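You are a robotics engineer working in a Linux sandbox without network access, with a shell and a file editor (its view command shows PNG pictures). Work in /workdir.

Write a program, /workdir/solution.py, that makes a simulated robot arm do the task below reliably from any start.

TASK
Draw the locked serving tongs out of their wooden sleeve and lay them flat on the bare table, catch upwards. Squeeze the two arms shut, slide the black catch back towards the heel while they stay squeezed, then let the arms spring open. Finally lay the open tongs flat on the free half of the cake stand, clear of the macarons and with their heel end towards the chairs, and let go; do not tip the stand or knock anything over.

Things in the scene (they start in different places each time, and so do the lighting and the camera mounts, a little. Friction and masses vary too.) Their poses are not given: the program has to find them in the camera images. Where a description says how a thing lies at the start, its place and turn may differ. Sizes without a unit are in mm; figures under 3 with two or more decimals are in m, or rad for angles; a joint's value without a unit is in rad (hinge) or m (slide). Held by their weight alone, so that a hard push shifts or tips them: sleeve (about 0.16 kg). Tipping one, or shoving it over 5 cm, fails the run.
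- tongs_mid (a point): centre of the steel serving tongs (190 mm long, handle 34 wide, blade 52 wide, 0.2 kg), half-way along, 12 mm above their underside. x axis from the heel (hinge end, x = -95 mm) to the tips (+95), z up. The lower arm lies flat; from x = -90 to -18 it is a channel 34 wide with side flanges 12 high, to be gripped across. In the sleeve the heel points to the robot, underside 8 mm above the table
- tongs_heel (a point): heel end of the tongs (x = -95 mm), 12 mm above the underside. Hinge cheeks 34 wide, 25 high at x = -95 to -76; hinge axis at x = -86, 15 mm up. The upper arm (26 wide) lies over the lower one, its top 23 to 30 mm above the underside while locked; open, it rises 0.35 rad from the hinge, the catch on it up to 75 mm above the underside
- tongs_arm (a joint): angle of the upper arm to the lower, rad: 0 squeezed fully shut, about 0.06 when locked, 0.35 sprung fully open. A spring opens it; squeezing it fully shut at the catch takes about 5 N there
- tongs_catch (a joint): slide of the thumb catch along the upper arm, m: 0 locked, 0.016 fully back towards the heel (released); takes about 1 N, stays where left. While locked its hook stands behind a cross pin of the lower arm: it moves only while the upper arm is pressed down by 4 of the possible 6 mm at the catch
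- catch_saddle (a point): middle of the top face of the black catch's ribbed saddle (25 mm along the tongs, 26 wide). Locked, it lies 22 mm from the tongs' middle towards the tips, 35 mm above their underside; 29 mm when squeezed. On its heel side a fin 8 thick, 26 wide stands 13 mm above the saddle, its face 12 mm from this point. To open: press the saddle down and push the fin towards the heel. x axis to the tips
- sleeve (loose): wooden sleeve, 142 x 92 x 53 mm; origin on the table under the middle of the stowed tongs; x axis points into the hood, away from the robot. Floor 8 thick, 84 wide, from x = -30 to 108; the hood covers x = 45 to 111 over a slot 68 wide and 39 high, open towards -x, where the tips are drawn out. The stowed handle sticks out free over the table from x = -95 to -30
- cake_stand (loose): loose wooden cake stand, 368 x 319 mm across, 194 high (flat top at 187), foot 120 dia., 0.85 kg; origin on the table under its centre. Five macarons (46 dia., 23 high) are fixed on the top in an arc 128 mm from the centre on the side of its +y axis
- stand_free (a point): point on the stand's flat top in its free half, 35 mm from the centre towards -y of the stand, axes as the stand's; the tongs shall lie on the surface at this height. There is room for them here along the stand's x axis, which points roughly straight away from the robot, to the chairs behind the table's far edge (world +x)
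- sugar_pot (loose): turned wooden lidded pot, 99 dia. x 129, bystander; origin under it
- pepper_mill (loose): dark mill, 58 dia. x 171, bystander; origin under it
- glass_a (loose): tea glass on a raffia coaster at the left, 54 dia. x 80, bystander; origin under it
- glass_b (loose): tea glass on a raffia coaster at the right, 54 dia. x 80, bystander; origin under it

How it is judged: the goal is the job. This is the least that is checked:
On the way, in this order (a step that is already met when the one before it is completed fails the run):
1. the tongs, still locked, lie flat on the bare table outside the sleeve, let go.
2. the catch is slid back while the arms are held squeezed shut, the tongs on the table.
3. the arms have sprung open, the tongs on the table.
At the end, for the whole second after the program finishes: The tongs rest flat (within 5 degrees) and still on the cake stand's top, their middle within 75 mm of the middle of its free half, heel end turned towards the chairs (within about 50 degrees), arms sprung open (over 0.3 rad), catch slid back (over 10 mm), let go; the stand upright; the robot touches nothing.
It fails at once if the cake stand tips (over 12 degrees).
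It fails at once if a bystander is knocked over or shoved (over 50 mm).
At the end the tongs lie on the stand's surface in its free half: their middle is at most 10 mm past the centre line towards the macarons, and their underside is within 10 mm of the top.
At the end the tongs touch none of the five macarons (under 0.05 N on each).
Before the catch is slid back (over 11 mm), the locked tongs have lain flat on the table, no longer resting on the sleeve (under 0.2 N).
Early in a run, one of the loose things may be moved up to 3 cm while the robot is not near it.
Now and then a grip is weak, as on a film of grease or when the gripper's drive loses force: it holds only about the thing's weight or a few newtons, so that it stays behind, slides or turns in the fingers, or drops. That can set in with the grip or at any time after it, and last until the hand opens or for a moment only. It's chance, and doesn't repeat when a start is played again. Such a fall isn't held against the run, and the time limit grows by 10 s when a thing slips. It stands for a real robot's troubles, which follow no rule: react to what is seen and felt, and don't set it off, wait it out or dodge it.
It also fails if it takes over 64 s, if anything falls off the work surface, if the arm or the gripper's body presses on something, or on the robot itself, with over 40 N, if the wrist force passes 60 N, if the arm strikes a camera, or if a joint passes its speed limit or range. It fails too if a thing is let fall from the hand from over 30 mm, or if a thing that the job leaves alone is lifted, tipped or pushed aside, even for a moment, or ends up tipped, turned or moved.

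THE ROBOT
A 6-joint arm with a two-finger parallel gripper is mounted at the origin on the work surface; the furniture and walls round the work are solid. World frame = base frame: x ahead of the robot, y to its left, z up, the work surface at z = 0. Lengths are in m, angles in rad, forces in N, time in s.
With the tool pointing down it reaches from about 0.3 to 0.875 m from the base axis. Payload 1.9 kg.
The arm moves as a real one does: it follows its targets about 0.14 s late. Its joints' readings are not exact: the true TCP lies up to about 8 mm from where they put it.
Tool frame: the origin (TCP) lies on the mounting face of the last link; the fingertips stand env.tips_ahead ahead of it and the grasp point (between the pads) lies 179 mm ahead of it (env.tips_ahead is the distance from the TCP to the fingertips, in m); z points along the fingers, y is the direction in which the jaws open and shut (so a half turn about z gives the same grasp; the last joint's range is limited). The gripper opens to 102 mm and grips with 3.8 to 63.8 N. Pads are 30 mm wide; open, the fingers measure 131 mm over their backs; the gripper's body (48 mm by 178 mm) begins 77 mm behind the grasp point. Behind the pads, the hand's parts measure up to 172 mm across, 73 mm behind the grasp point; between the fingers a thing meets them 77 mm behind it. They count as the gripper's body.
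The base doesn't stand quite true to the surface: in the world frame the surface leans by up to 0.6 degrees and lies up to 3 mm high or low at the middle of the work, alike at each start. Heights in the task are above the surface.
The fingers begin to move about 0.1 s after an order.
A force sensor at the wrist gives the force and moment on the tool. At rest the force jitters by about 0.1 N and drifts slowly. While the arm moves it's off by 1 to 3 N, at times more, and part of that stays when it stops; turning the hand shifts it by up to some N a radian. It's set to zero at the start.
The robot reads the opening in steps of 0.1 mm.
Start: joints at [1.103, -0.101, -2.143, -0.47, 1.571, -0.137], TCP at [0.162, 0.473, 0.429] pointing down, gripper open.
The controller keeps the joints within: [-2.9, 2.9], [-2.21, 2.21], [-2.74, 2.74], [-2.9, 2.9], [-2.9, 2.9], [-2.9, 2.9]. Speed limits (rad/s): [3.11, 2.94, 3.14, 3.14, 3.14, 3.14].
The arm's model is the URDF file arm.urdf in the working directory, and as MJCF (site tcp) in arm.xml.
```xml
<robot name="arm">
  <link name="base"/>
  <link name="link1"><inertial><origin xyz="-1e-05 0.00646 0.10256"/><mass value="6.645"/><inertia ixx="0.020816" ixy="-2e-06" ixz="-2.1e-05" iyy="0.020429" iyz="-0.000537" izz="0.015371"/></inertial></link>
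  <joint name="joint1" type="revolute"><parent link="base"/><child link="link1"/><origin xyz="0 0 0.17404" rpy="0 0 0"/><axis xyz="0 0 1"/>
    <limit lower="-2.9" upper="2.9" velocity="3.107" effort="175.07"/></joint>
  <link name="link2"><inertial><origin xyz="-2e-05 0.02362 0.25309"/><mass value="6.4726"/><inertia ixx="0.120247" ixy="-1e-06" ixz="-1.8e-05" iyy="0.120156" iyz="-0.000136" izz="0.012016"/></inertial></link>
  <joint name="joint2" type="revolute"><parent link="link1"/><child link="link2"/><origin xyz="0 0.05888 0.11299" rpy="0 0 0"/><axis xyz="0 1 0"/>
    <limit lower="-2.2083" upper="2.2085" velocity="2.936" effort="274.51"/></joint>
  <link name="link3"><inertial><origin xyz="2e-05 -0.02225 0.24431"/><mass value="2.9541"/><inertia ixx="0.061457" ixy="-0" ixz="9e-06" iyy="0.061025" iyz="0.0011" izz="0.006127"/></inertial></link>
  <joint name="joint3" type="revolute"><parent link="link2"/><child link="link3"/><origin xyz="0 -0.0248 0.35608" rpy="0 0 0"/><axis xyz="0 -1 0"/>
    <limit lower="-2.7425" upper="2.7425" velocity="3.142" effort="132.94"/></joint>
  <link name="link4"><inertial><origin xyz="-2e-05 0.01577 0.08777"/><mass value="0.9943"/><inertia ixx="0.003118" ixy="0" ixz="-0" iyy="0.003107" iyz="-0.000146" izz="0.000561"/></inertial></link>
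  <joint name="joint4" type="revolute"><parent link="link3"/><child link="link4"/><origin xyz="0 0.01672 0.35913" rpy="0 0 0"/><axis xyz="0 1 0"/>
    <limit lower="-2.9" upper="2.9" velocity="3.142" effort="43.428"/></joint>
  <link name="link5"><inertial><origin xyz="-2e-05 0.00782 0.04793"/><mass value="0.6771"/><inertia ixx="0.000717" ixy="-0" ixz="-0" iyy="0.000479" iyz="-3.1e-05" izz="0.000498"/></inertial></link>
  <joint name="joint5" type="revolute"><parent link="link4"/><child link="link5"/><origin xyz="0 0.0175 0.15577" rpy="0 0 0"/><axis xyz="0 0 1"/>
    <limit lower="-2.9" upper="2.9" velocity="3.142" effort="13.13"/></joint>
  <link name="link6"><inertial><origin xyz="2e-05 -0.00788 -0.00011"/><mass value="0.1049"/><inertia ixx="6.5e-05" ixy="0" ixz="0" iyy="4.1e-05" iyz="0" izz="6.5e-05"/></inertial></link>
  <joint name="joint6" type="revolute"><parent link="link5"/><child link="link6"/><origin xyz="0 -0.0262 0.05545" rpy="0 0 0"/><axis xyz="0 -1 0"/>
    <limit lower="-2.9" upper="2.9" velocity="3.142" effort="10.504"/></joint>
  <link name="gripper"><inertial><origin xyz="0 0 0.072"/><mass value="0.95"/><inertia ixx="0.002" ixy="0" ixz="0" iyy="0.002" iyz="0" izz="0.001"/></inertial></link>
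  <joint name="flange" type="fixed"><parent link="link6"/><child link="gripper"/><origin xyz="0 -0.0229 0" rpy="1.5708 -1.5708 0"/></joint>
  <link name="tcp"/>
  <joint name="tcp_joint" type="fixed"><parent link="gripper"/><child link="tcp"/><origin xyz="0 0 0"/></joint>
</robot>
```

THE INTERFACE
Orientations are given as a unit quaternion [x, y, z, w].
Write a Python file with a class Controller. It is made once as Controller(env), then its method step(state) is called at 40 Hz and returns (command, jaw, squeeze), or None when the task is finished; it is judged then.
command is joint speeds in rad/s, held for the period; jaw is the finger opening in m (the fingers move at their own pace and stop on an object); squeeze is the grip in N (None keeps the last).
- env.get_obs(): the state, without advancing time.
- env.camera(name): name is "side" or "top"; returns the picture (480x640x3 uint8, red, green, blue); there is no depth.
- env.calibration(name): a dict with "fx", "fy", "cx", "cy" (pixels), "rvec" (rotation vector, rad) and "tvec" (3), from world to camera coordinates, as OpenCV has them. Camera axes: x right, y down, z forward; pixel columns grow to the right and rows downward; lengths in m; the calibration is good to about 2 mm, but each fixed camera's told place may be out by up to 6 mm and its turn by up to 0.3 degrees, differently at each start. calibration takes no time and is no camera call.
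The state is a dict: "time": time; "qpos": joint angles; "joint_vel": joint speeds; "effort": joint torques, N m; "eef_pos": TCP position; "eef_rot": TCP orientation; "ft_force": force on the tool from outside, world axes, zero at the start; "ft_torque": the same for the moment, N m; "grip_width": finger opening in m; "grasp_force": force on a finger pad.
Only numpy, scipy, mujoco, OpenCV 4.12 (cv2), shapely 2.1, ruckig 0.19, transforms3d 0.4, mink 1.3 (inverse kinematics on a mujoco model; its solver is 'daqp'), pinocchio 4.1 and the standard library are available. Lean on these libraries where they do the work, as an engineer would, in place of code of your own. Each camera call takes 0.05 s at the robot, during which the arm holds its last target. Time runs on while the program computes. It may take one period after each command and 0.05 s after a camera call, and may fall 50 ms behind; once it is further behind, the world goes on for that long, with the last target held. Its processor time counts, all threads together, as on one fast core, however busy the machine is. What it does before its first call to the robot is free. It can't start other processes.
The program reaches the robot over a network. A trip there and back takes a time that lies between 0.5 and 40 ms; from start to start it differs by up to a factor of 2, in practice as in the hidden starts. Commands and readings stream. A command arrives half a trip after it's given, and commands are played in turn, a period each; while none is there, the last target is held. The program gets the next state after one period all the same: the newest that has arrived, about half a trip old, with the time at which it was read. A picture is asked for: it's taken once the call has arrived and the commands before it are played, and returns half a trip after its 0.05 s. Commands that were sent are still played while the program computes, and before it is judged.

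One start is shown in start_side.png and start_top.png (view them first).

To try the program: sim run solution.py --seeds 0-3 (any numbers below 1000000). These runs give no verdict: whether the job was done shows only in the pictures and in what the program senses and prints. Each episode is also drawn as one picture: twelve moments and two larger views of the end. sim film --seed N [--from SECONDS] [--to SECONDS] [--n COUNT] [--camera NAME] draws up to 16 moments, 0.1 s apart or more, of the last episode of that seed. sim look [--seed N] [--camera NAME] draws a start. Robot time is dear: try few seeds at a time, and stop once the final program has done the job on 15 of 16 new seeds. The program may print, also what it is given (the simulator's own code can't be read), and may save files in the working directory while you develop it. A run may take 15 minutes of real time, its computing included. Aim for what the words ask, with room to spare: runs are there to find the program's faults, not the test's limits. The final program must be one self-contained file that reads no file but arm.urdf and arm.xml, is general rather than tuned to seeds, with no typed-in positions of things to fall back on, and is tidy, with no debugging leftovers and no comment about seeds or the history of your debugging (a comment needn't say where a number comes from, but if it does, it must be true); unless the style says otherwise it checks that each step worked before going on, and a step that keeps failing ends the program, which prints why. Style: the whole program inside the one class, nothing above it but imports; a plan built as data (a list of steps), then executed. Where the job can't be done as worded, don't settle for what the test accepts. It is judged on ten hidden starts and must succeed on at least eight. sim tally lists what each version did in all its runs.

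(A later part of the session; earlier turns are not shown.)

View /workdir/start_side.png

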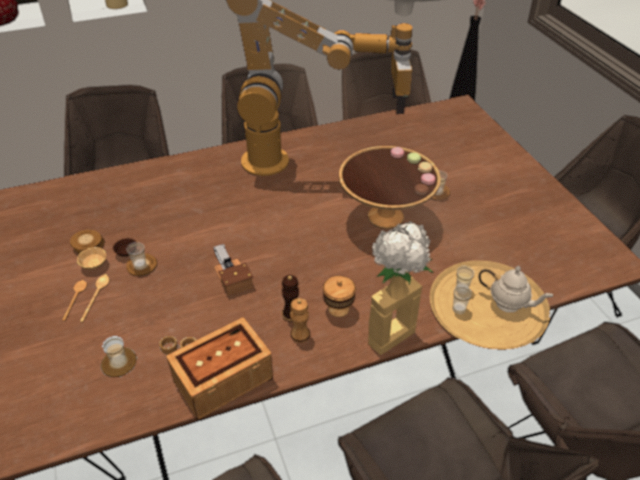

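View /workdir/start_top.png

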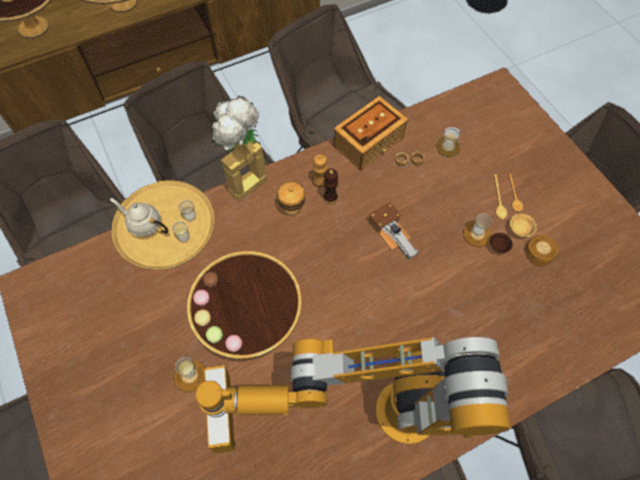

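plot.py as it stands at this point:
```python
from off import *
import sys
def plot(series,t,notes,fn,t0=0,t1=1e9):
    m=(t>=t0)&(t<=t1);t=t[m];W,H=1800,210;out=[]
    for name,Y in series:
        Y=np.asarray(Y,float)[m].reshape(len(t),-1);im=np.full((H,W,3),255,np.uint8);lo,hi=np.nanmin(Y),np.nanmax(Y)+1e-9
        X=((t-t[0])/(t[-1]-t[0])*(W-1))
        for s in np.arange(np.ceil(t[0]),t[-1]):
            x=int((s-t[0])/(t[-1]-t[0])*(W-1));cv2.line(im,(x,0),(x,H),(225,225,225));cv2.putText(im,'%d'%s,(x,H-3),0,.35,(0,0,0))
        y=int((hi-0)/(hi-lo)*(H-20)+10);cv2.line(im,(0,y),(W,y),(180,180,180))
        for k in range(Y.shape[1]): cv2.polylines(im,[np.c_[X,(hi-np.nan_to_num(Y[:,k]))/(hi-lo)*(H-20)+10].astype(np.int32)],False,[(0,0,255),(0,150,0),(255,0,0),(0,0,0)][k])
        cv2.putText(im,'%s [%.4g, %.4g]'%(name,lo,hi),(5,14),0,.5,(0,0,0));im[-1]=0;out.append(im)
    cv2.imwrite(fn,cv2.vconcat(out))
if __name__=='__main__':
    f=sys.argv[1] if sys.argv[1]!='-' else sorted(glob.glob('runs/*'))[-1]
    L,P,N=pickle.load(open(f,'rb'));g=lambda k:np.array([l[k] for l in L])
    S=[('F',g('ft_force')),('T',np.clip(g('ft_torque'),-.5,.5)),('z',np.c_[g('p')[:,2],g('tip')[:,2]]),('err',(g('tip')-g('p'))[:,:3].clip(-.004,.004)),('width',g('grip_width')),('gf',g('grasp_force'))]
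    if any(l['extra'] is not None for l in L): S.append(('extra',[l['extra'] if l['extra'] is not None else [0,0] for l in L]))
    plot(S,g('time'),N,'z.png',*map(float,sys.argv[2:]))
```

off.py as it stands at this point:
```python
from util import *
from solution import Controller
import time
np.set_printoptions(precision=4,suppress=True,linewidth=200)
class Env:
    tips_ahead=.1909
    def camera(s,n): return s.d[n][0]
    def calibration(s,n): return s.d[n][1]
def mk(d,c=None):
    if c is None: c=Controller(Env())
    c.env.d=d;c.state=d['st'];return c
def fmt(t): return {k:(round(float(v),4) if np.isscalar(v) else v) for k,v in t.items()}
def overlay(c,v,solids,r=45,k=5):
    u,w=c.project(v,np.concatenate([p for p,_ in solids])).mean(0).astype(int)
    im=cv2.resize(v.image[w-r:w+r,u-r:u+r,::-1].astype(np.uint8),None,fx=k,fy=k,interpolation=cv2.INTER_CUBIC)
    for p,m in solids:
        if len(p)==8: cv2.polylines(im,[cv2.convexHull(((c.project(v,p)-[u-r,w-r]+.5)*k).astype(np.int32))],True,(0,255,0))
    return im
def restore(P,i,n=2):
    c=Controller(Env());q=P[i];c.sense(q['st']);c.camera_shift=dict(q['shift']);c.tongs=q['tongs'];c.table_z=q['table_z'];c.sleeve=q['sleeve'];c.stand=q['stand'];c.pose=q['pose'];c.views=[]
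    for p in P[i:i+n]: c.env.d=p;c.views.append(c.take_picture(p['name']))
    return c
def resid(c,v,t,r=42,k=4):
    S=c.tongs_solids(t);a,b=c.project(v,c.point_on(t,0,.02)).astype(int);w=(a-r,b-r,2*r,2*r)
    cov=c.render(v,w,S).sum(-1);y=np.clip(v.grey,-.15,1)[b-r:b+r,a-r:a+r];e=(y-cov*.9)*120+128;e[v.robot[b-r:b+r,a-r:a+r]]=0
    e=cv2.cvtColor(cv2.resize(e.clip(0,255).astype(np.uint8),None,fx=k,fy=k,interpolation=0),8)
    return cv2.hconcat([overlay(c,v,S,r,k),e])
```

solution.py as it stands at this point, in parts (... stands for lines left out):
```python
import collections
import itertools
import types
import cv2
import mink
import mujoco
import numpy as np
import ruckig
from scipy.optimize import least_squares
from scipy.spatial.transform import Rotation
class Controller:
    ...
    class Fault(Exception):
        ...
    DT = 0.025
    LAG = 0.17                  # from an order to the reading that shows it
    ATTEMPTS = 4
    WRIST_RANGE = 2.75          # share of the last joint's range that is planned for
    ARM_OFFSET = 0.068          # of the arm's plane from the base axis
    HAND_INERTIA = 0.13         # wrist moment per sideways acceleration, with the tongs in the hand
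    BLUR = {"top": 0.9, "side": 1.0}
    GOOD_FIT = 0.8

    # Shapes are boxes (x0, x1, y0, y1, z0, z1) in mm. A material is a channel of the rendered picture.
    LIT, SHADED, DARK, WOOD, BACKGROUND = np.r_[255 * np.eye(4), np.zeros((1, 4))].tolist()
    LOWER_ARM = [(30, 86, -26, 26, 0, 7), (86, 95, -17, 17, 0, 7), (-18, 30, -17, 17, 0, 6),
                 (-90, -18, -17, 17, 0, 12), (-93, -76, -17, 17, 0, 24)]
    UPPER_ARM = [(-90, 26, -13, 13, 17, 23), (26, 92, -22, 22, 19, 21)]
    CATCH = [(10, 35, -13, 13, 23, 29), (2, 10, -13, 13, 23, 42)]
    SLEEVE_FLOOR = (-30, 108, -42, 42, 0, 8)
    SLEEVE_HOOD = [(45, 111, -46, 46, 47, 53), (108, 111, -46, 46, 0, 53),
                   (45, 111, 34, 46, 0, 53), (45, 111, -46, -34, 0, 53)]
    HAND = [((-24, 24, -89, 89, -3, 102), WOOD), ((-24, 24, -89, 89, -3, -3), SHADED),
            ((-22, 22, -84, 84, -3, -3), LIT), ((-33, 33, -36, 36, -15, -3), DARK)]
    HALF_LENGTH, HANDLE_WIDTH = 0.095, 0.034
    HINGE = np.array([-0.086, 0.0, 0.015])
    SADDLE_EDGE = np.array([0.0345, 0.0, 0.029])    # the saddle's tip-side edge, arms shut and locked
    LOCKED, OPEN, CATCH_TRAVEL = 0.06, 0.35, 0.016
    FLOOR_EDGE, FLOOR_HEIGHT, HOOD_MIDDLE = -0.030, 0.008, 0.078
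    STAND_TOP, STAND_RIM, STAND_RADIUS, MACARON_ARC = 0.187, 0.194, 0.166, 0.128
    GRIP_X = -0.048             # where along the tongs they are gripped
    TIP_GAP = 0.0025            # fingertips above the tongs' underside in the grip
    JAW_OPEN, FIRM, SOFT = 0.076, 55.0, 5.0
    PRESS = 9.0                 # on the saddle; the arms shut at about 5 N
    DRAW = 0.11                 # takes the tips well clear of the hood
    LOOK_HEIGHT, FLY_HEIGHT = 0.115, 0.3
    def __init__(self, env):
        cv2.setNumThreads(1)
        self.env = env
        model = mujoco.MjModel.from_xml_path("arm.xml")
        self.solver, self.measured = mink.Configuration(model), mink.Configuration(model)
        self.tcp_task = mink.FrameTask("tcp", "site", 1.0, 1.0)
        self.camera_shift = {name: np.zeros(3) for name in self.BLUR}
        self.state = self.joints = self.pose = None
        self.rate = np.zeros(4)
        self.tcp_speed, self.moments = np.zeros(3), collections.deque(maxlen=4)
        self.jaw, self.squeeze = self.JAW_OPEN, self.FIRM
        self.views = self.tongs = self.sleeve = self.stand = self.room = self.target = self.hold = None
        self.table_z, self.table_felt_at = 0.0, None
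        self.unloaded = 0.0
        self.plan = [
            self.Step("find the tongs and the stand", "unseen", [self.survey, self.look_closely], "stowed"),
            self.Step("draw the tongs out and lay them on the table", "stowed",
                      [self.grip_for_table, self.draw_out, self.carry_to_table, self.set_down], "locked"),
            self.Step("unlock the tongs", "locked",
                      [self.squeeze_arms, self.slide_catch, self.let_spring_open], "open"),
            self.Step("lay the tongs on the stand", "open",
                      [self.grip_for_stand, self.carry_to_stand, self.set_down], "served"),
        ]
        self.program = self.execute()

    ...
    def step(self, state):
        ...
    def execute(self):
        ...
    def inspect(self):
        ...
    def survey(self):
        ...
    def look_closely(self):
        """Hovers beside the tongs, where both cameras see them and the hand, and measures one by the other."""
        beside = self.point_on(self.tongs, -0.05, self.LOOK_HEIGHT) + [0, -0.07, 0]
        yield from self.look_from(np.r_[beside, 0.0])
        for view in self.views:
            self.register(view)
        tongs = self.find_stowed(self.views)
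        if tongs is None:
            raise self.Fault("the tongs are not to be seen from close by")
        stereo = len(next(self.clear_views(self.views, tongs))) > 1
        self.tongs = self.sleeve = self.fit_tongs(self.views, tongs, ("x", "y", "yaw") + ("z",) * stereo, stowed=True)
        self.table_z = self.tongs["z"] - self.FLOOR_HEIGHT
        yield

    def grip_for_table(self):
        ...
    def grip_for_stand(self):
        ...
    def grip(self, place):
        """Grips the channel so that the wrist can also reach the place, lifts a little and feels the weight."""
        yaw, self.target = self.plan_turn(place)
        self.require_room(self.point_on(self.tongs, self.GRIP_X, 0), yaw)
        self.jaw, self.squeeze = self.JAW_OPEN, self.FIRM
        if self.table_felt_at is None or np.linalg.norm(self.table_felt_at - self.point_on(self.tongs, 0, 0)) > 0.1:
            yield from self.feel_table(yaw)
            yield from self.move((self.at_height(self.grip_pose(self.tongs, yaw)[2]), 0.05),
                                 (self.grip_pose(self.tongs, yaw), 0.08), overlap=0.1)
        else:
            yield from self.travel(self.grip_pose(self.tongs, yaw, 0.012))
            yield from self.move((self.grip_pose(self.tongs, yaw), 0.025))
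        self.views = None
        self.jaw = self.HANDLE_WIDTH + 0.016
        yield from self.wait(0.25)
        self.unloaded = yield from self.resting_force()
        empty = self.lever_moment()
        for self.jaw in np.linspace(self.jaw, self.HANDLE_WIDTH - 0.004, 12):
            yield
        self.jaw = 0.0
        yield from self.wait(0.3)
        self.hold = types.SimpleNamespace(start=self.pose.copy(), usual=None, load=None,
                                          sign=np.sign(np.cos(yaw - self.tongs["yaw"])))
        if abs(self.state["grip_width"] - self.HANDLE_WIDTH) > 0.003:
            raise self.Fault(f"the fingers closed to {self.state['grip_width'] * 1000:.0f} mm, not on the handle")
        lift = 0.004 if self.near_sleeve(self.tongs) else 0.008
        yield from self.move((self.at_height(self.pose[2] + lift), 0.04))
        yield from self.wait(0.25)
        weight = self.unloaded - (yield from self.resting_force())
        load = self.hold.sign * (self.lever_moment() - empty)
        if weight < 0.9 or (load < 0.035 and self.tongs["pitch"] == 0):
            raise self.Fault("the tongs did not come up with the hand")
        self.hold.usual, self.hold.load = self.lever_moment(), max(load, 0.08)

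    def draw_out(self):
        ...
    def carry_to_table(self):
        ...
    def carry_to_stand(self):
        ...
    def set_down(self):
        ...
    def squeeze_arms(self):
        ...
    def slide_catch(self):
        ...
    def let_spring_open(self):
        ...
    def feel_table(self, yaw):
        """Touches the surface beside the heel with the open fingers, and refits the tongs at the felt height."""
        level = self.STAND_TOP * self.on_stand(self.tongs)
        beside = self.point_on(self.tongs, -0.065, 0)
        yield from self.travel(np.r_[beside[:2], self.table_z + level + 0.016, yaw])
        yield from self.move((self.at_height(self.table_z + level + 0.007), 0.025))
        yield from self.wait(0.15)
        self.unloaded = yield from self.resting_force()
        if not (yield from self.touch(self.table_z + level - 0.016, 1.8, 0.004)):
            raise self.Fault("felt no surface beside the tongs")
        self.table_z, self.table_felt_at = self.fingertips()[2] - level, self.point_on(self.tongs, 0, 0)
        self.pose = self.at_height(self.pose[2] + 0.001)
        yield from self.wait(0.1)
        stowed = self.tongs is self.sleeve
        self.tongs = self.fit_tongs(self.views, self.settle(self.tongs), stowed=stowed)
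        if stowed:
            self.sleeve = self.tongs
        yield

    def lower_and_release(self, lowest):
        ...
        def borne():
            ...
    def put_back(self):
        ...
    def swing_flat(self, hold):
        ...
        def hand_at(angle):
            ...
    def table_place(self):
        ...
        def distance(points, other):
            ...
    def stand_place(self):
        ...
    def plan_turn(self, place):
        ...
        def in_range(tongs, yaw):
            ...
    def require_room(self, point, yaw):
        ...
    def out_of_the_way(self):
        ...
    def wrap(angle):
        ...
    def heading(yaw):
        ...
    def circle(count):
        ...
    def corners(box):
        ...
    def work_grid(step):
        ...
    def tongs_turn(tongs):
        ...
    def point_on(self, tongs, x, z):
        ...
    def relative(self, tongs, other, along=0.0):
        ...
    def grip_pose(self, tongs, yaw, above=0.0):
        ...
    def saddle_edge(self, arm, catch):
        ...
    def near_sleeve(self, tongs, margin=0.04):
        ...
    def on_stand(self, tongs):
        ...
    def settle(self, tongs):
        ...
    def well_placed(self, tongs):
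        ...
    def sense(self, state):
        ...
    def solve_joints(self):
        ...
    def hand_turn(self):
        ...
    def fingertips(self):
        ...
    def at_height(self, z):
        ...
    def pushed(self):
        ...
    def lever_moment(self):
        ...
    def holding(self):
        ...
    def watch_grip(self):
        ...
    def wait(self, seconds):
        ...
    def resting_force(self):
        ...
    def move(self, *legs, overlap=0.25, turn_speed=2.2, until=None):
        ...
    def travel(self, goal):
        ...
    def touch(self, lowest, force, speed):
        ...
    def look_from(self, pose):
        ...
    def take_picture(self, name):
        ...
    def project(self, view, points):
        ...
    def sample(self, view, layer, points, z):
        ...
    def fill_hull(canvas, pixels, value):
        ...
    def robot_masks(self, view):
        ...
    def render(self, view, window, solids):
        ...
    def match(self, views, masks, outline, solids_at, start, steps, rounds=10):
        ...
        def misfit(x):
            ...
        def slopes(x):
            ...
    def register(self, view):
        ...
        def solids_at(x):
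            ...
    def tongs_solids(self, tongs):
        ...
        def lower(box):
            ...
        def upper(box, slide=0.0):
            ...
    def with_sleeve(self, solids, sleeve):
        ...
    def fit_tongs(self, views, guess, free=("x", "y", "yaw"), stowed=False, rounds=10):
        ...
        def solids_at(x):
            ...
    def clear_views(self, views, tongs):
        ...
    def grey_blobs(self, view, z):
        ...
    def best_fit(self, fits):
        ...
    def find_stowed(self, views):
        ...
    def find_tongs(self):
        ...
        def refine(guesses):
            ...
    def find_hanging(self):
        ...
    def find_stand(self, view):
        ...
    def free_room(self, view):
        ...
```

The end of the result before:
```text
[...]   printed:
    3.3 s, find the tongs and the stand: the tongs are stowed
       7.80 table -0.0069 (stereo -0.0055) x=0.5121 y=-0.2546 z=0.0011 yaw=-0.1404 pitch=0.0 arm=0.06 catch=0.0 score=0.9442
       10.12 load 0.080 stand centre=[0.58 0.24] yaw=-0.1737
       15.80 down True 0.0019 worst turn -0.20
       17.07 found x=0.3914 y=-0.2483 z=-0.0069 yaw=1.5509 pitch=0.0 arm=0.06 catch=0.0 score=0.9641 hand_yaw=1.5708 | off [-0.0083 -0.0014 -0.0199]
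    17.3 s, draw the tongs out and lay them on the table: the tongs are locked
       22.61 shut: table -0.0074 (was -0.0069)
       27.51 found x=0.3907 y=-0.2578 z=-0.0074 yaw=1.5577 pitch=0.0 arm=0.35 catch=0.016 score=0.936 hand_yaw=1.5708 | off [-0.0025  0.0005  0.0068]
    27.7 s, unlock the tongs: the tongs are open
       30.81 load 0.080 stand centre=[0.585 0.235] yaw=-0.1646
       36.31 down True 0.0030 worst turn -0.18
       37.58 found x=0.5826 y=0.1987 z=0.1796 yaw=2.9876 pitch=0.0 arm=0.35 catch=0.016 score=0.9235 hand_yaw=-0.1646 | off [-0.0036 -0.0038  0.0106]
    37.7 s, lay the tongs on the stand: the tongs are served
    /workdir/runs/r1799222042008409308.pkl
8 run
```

```bash
cd /workdir; python plot.py runs/r1799222030296291577.pkl 9 20; cat > t9.py <<'E'
from off import *
T=[]
for f in sorted(glob.glob('runs/*'))[-8:]:
    L,P,N=pickle.load(open(f,'rb'));out=[]
    for i in(1,3,5):
        c=restore(P,i);c.camera_shift=P[3]['shift'];v=c.views[1];tcp,R=c.state['eef_pos'],c.hand_turn();w=c.state['grip_width']*500
        v.grey,v.shine=np.clip(1-v.image[...,0]/v.wood[0]*2.2,-.15,1)*1.3,v.shine*0
        ac=np.linalg.svd((tcp-v.eye)[None])[2][1:];h=np.cross(tcp-v.eye,[0,0,1]);h/=np.linalg.norm(h)
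        S=lambda x:[(c.corners(b)@R.T+tcp+x[0]*h+[0,0,x[1]],c.DARK) for b in((-15,15,w,w+8,140,191),(-15,15,-w-8,-w,140,191))]
        m=np.zeros(v.grey.shape,np.uint8);c.fill_hull(m,c.project(v,c.corners((-28,28,-93,93,-6,110))@R.T+tcp),1)
        x,s=c.match([v],[m>0],S(np.zeros(2)),S,np.zeros(2),np.full(2,.002));out+=[*(x*1000),s]
        if len(T)<12:T.append(overlay(c,v,S(np.zeros(2)),25,6))
    print(np.round(out,2),h)
cv2.imwrite('z2.png',cv2.vconcat([cv2.hconcat(T[:6]),cv2.hconcat(T[6:])]))
E
python t9.py
```

View /workdir/z.png

View /workdir/z2.png

```text
[-0.85 15.93  0.48  0.    0.    0.    0.    0.    0.  ] [ 0.1484  0.9889 -0.    ]
[-0.25 12.06  0.57  0.    0.    0.    0.    0.    0.  ] [ 0.2016  0.9795 -0.    ]
[-0.2  11.15  0.61  0.    0.    0.    0.    0.    0.  ] [ 0.2205  0.9754 -0.    ]
[0. 0. 0. 0. 0. 0. 0. 0. 0.] [ 0.188   0.9822 -0.    ]
[0. 0. 0. 0. 0. 0. 0. 0. 0.] [ 0.1325  0.9912 -0.    ]
[0. 0. 0. 0. 0. 0. 0. 0. 0.] [ 0.1276  0.9918 -0.    ]
[0. 0. 0. 0. 0. 0. 0. 0. 0.] [ 0.1292  0.9916 -0.    ]
[0. 0. 0. 0. 0. 0. 0. 0. 0.] [ 0.1431  0.9897 -0.    ]
```

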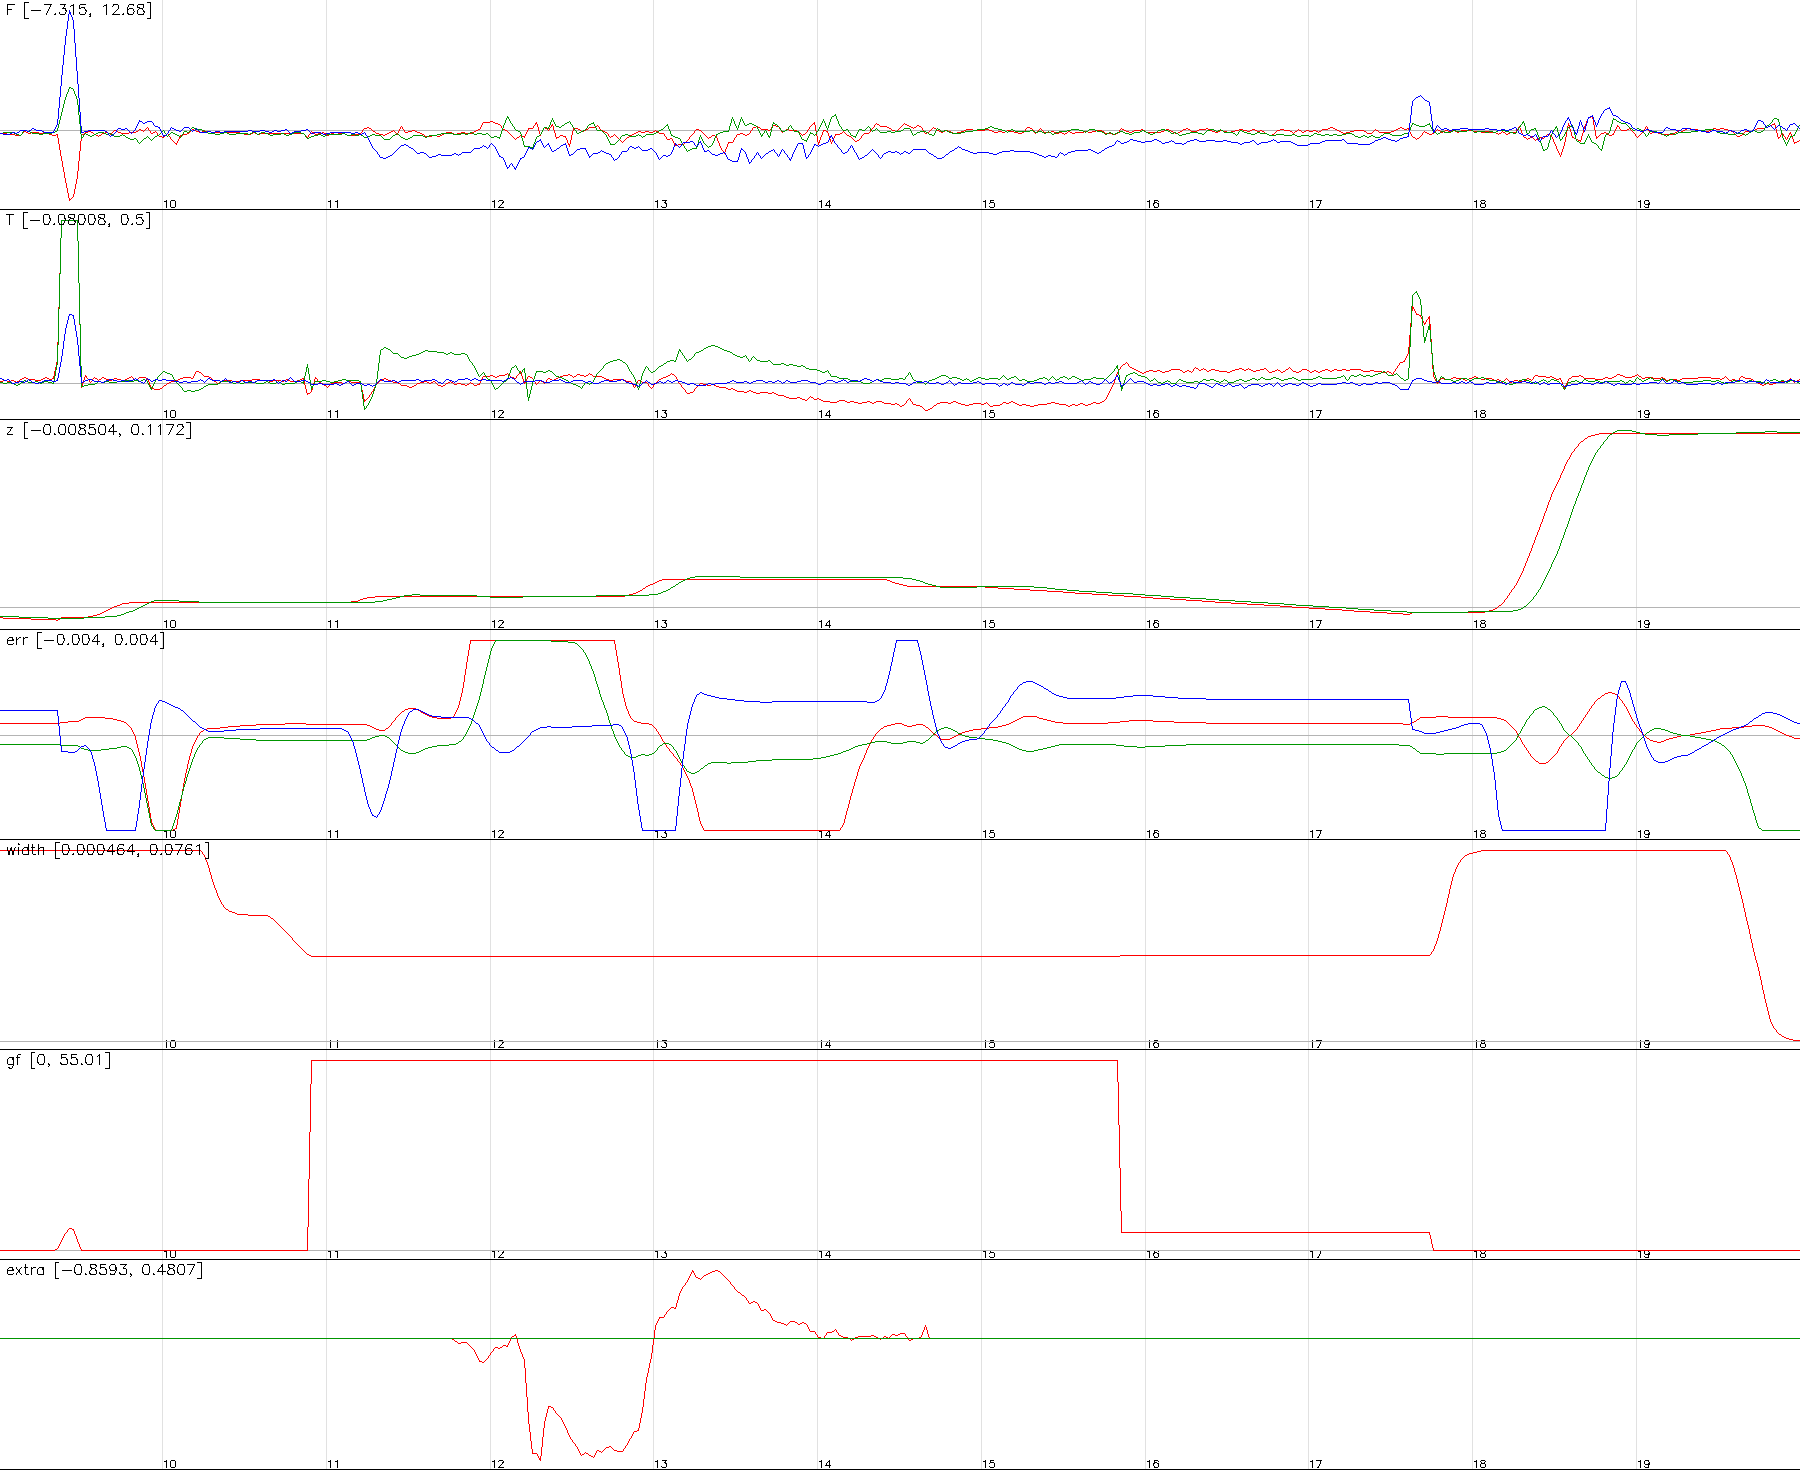

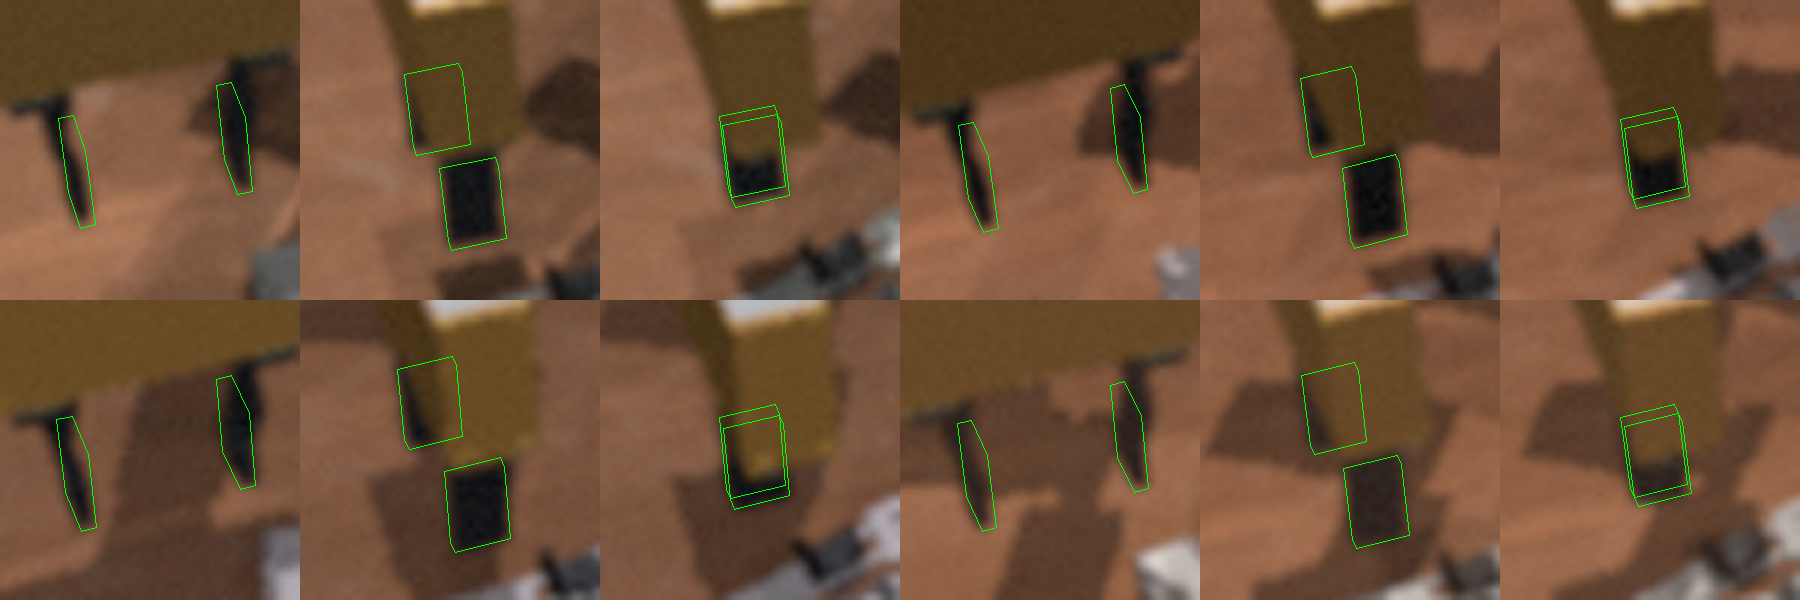

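```bash
cd /workdir; python - <<'E'
s=open('solution.py').read()
s=s.replace("(-93, -76, -17, 17, 0, 24)]","(-95, -76, -17, 17, 0, 17), (-89, -76, -17, 17, 0, 24)]").replace("[(-90, 26, -13, 13, 17, 23)","[(-88, 26, -13, 13, 17, 23)")
s=s.replace("""        self.views = None
        self.jaw = self.HANDLE_WIDTH + 0.016""","""        self.views, self.target = None, self.settle(self.target)
        self.jaw = self.HANDLE_WIDTH + 0.016""")
s=s.replace("self.LOOK_HEIGHT) + [0, -0.07, 0]","self.LOOK_HEIGHT) + [0, -0.11, 0]").replace("self.point_on(self.tongs, -0.05, self.LOOK","self.point_on(self.tongs, -0.02, self.LOOK")
s=s.replace("self.table_z + level + 0.016, yaw]","self.table_z + level + 0.018, yaw]")
s=s.replace("""        yield from self.move((self.at_height(self.table_z + level + 0.007), 0.025))
        yield from self.wait(0.15)
""","""        yield from self.move((self.at_height(self.table_z + level + self.table_doubt), 0.025))
        yield from self.wait(0.15)
""")
s=s.replace("self.table_z, self.table_felt_at = 0.0, None","self.table_z, self.table_doubt, self.table_felt_at = 0.0, 0.012, None")
s=s.replace("""        self.table_z = self.tongs["z"] - self.FLOOR_HEIGHT
""","""        if stereo:
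            self.table_z, self.table_doubt = self.tongs["z"] - self.FLOOR_HEIGHT, 0.006
""")
s=s.replace("""self.point_on(self.tongs, 0, 0)
        self.pose = self.at_height(self.pose[2] + 0.001)""","""self.point_on(self.tongs, 0, 0)
        self.table_doubt = 0.007
        self.pose = self.at_height(self.pose[2] + 0.001)""")
open('solution.py','w').write(s)
E
cat > injtail.py <<'E'

Dev = Controller
class Controller(Dev):
    """test rig: weakens the grip once. WHEN(s) triggers; MODE weak/drop; FOR seconds"""
    t0=None; done=False; grips=0
    def grip(s,p):
        s.grips+=1; yield from super().grip(p)
    def step(s,st):
        on=s.t0 is not None and not s.done
        if on and MODE=='weak': st=dict(st,grasp_force=55.)
        r=super().step(st)
        if r is None: return r
        if s.t0 is None and s.hold is not None and WHEN(s): s.t0=st['time']; s.note('INJECT',s.pose)
        if on:
            if st['time']-s.t0>FOR or s.jaw>.05: s.done=True
            else: r=(r[0],r[1] if MODE=='weak' else .037,3.8)
        return r
E
mk(){ (cat solution.py devtail.py; echo "MODE='$2';FOR=$3;WHEN=lambda s:$4"; cat injtail.py) > inj_$1.py; }; declare -f mk > mk.sh
mk B weak 99 "s.grips==2 and s.pose[2]>.13"
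mk D weak 0.35 "s.grips==2 and s.pose[2]>.19 and s.pose[1]>s.hold.start[1]+.04"
mk G drop 0.5 "s.grips==1 and np.linalg.norm((s.pose-s.hold.start)[:2])>.03"
mk E drop 0.25 "s.grips==2 and s.pose[2]>.14"
sim run inj_B.py --seeds 20 | grep -v "reg "; sim run inj_D.py --seeds 21| grep -v "reg "; sim run inj_G.py --seeds 22| grep -v "reg "; sim run inj_E.py --seeds 23| grep -v "reg "
```

```text
seed 20: ran (49.07 s, 0.42 s of it while the program computed)
  peaks (forces smoothed over 0.04 s; joint_speed as a share of its limit): {'wrist_N': 10.38, 'joint_speed': 0.72}
  printed:
    4.2 s, find the tongs and the stand: the tongs are stowed
       11.73 table -0.0083 (stereo 0.0000) x=0.614 y=-0.3026 z=-0.0003 yaw=-0.0115 pitch=0.0 arm=0.06 catch=0.0 score=0.9378
    14.0 s, draw the tongs out and lay them on the table: the tongs did not come up with the hand
       16.16 down True -0.0005 worst turn 0.00
       17.73 found x=0.6099 y=-0.2906 z=-0.0003 yaw=-0.1347 pitch=0.0 arm=0.06 catch=0.0 score=0.9027 | off [-0.0044  0.0124 -0.1134]
    17.9 s, draw the tongs out and lay them on the table: the tongs are stowed
       21.12 load 0.092 stand centre=[0.475 0.255] yaw=0.1293
       26.02 down True 0.0070 worst turn -1.24
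       27.27 found x=0.4939 y=-0.298 z=-0.0083 yaw=1.5555 pitch=0.0 arm=0.06 catch=0.0 score=0.9538 hand_yaw=1.5708 | off [-0.008  -0.0039 -0.0153]
    27.4 s, draw the tongs out and lay them on the table: the tongs are locked
       32.74 shut: table -0.0087 (was -0.0083)
       37.64 found x=0.4938 y=-0.3091 z=-0.0087 yaw=1.5593 pitch=0.0 arm=0.35 catch=0.016 score=0.9351 hand_yaw=1.5708 | off [-0.0041 -0.0001  0.0038]
    37.9 s, unlock the tongs: the tongs are open
       40.98 load 0.084 stand centre=[0.475 0.255] yaw=0.1462
       46.30 down True 0.0055 worst turn -0.18
       47.55 found x=0.4771 y=0.2175 z=0.1783 yaw=3.3117 pitch=0.0 arm=0.35 catch=0.016 score=0.925 hand_yaw=0.1462 | off [ 0.0033 -0.0025  0.0239]
    47.7 s, lay the tongs on the stand: the tongs are served
    /workdir/runs/r1799222194278400584.pkl
seed 20 drawn, picture: /workdir/pics/film_28_20.png
1 run
seed 21: ran (54.08 s, 0.49 s of it while the program computed)
  peaks (forces smoothed over 0.04 s; joint_speed as a share of its limit): {'wrist_N': 19.3, 'joint_speed': 0.72}
  printed:
    4.0 s, find the tongs and the stand: the tongs are stowed
       9.33 table -0.0080 (stereo -0.0038) x=0.6257 y=-0.2684 z=-0.0 yaw=-0.7086 pitch=0.0 arm=0.06 catch=0.0 score=0.9197
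       11.61 load 0.099 stand centre=[0.515 0.36 ] yaw=0.1786
       17.01 down True 0.0052 worst turn -0.55
       18.28 found x=0.5098 y=-0.2219 z=-0.008 yaw=1.5391 pitch=0.0 arm=0.06 catch=0.0 score=0.9524 hand_yaw=1.5708 | off [-0.0019  0.0002 -0.0317]
    18.4 s, draw the tongs out and lay them on the table: the tongs are locked
       23.76 shut: table -0.0081 (was -0.0080)
       28.66 found x=0.5093 y=-0.2318 z=-0.0081 yaw=1.5502 pitch=0.0 arm=0.35 catch=0.016 score=0.9207 hand_yaw=1.5708 | off [-0.0029  0.0001  0.0111]
    28.9 s, unlock the tongs: the tongs are open
       31.98 load 0.080 stand centre=[0.505 0.355] yaw=0.1729
       33.05 INJECT [ 0.5121 -0.2351  0.2064 -1.4609]
    33.2 s, lay the tongs on the stand: the tongs turned in the fingers
       34.95 hanging x=0.508 y=-0.3097 z=0.1274 yaw=1.5502 pitch=1.7669 arm=0.35 catch=0.016 score=0.7638 hand_yaw=1.5708
       40.83 down True 0.0071 worst turn -0.70
       42.38 found x=0.5093 y=-0.2369 z=-0.0081 yaw=1.5128 pitch=0.0 arm=0.35 catch=0.016 score=0.9262 hand_yaw=1.5708 | off [-0.0076 -0.0001 -0.0374]
    42.6 s, lay the tongs on the stand: the tongs are open
       45.76 load 0.082 stand centre=[0.505 0.355] yaw=0.1713
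       51.26 down True 0.0049 worst turn -0.13
       52.53 found x=0.5154 y=0.3212 z=0.1789 yaw=3.3218 pitch=0.0 arm=0.35 catch=0.016 score=0.9281 hand_yaw=0.1713 | off [-0.0045 -0.0049  0.0089]
    52.7 s, lay the tongs on the stand: the tongs are served
    /workdir/runs/r1799222266246470695.pkl
seed 21 drawn, picture: /workdir/pics/film_29_21.png
1 run
seed 22: ran (46.16 s, 0.38 s of it while the program computed)
  peaks (forces smoothed over 0.04 s; joint_speed as a share of its limit): {'wrist_N': 11.95, 'joint_speed': 0.72}
  printed:
    4.0 s, find the tongs and the stand: the tongs are stowed
       8.93 table -0.0077 (stereo -0.0050) x=0.6131 y=-0.224 z=0.0003 yaw=0.5932 pitch=0.0 arm=0.06 catch=0.0 score=0.9287
       11.23 load 0.082 stand centre=[0.6   0.265] yaw=-0.0041
       11.53 INJECT [ 0.5465 -0.2689  0.0068  0.5986]
    11.6 s, draw the tongs out and lay them on the table: the grip has gone weak
       13.06 down True 0.0036 worst turn -0.36
       14.61 found x=0.5818 y=-0.2469 z=-0.0004 yaw=0.5943 pitch=-0.077 arm=0.06 catch=0.0 score=0.9367 | off [ 0.0184 -0.0018 -0.0043]
    14.8 s, draw the tongs out and lay them on the table: the tongs are stowed
       17.98 load 0.094 stand centre=[0.6  0.27] yaw=-0.0221
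       22.78 down True 0.0028 worst turn -0.20
       24.06 found x=0.4918 y=-0.2936 z=-0.0077 yaw=1.5572 pitch=0.0 arm=0.06 catch=0.0 score=0.9553 hand_yaw=1.5708 | off [-0.0036 -0.0018 -0.0136]
    24.2 s, draw the tongs out and lay them on the table: the tongs are locked
       29.68 shut: table -0.0087 (was -0.0077)
       34.58 found x=0.4905 y=-0.304 z=-0.0087 yaw=1.5695 pitch=0.0 arm=0.35 catch=0.016 score=0.9388 hand_yaw=1.5708 | off [-0.0034  0.0011  0.0123]
    34.8 s, unlock the tongs: the tongs are open
       37.88 load 0.082 stand centre=[0.6  0.27] yaw=-0.025
       43.38 down True 0.0046 worst turn -0.20
       44.66 found x=0.6035 y=0.2341 z=0.1783 yaw=3.125 pitch=0.0 arm=0.35 catch=0.016 score=0.9285 hand_yaw=-0.025 | off [-0.0044 -0.0042  0.0084]
    44.8 s, lay the tongs on the stand: the tongs are served
    /workdir/runs/r1799222346576028343.pkl
seed 22 drawn, picture: /workdir/pics/film_30_22.png
1 run
seed 23: ran (44.11 s, 0.28 s of it while the program computed)
  peaks (forces smoothed over 0.04 s; joint_speed as a share of its limit): {'wrist_N': 10.95, 'joint_speed': 0.6}
  printed:
    3.9 s, find the tongs and the stand: the tongs are stowed
       8.93 table -0.0067 (stereo -0.0032) x=0.5709 y=-0.1703 z=0.0013 yaw=-0.5076 pitch=0.0 arm=0.06 catch=0.0 score=0.9143
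       11.23 load 0.102 stand centre=[0.485 0.23 ] yaw=-0.1959
       16.63 down True 0.0045 worst turn -2.55
       17.91 found x=0.4505 y=-0.1339 z=-0.0067 yaw=1.5604 pitch=0.0 arm=0.06 catch=0.0 score=0.9476 hand_yaw=1.5708 | off [-0.0039 -0.0005 -0.0104]
    18.1 s, draw the tongs out and lay them on the table: the tongs are locked
       22.02 shut: table -0.0068 (was -0.0067)
       26.89 found x=0.4508 y=-0.1444 z=-0.0068 yaw=1.5751 pitch=0.0 arm=0.35 catch=0.016 score=0.9395 hand_yaw=1.5708 | off [-0.0035 -0.0004  0.0147]
    27.1 s, unlock the tongs: the tongs are open
       30.20 load 0.086 stand centre=[0.485 0.24 ] yaw=-0.223
       30.80 INJECT [ 0.451  -0.1924  0.1413  1.5751]
    30.9 s, lay the tongs on the stand: the grip has gone weak
       32.60 found x=0.4491 y=-0.1549 z=-0.0068 yaw=1.5492 pitch=0.0 arm=0.35 catch=0.016 score=0.9381 hand_yaw=1.5708 | off [-0.0105  0.0018 -0.0259]
    32.7 s, lay the tongs on the stand: the tongs are open
       36.12 load 0.085 stand centre=[0.485 0.24 ] yaw=-0.2216
       41.35 down True 0.0031 worst turn -0.17
       42.62 found x=0.481 y=0.2036 z=0.1802 yaw=2.9259 pitch=0.0 arm=0.35 catch=0.016 score=0.9074 hand_yaw=2.92 | off [-0.0041 -0.0036  0.0059]
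    42.8 s, lay the tongs on the stand: the tongs are served
    /workdir/runs/r1799222414879139891.pkl
seed 23 drawn, picture: /workdir/pics/film_31_23.png
1 run
```

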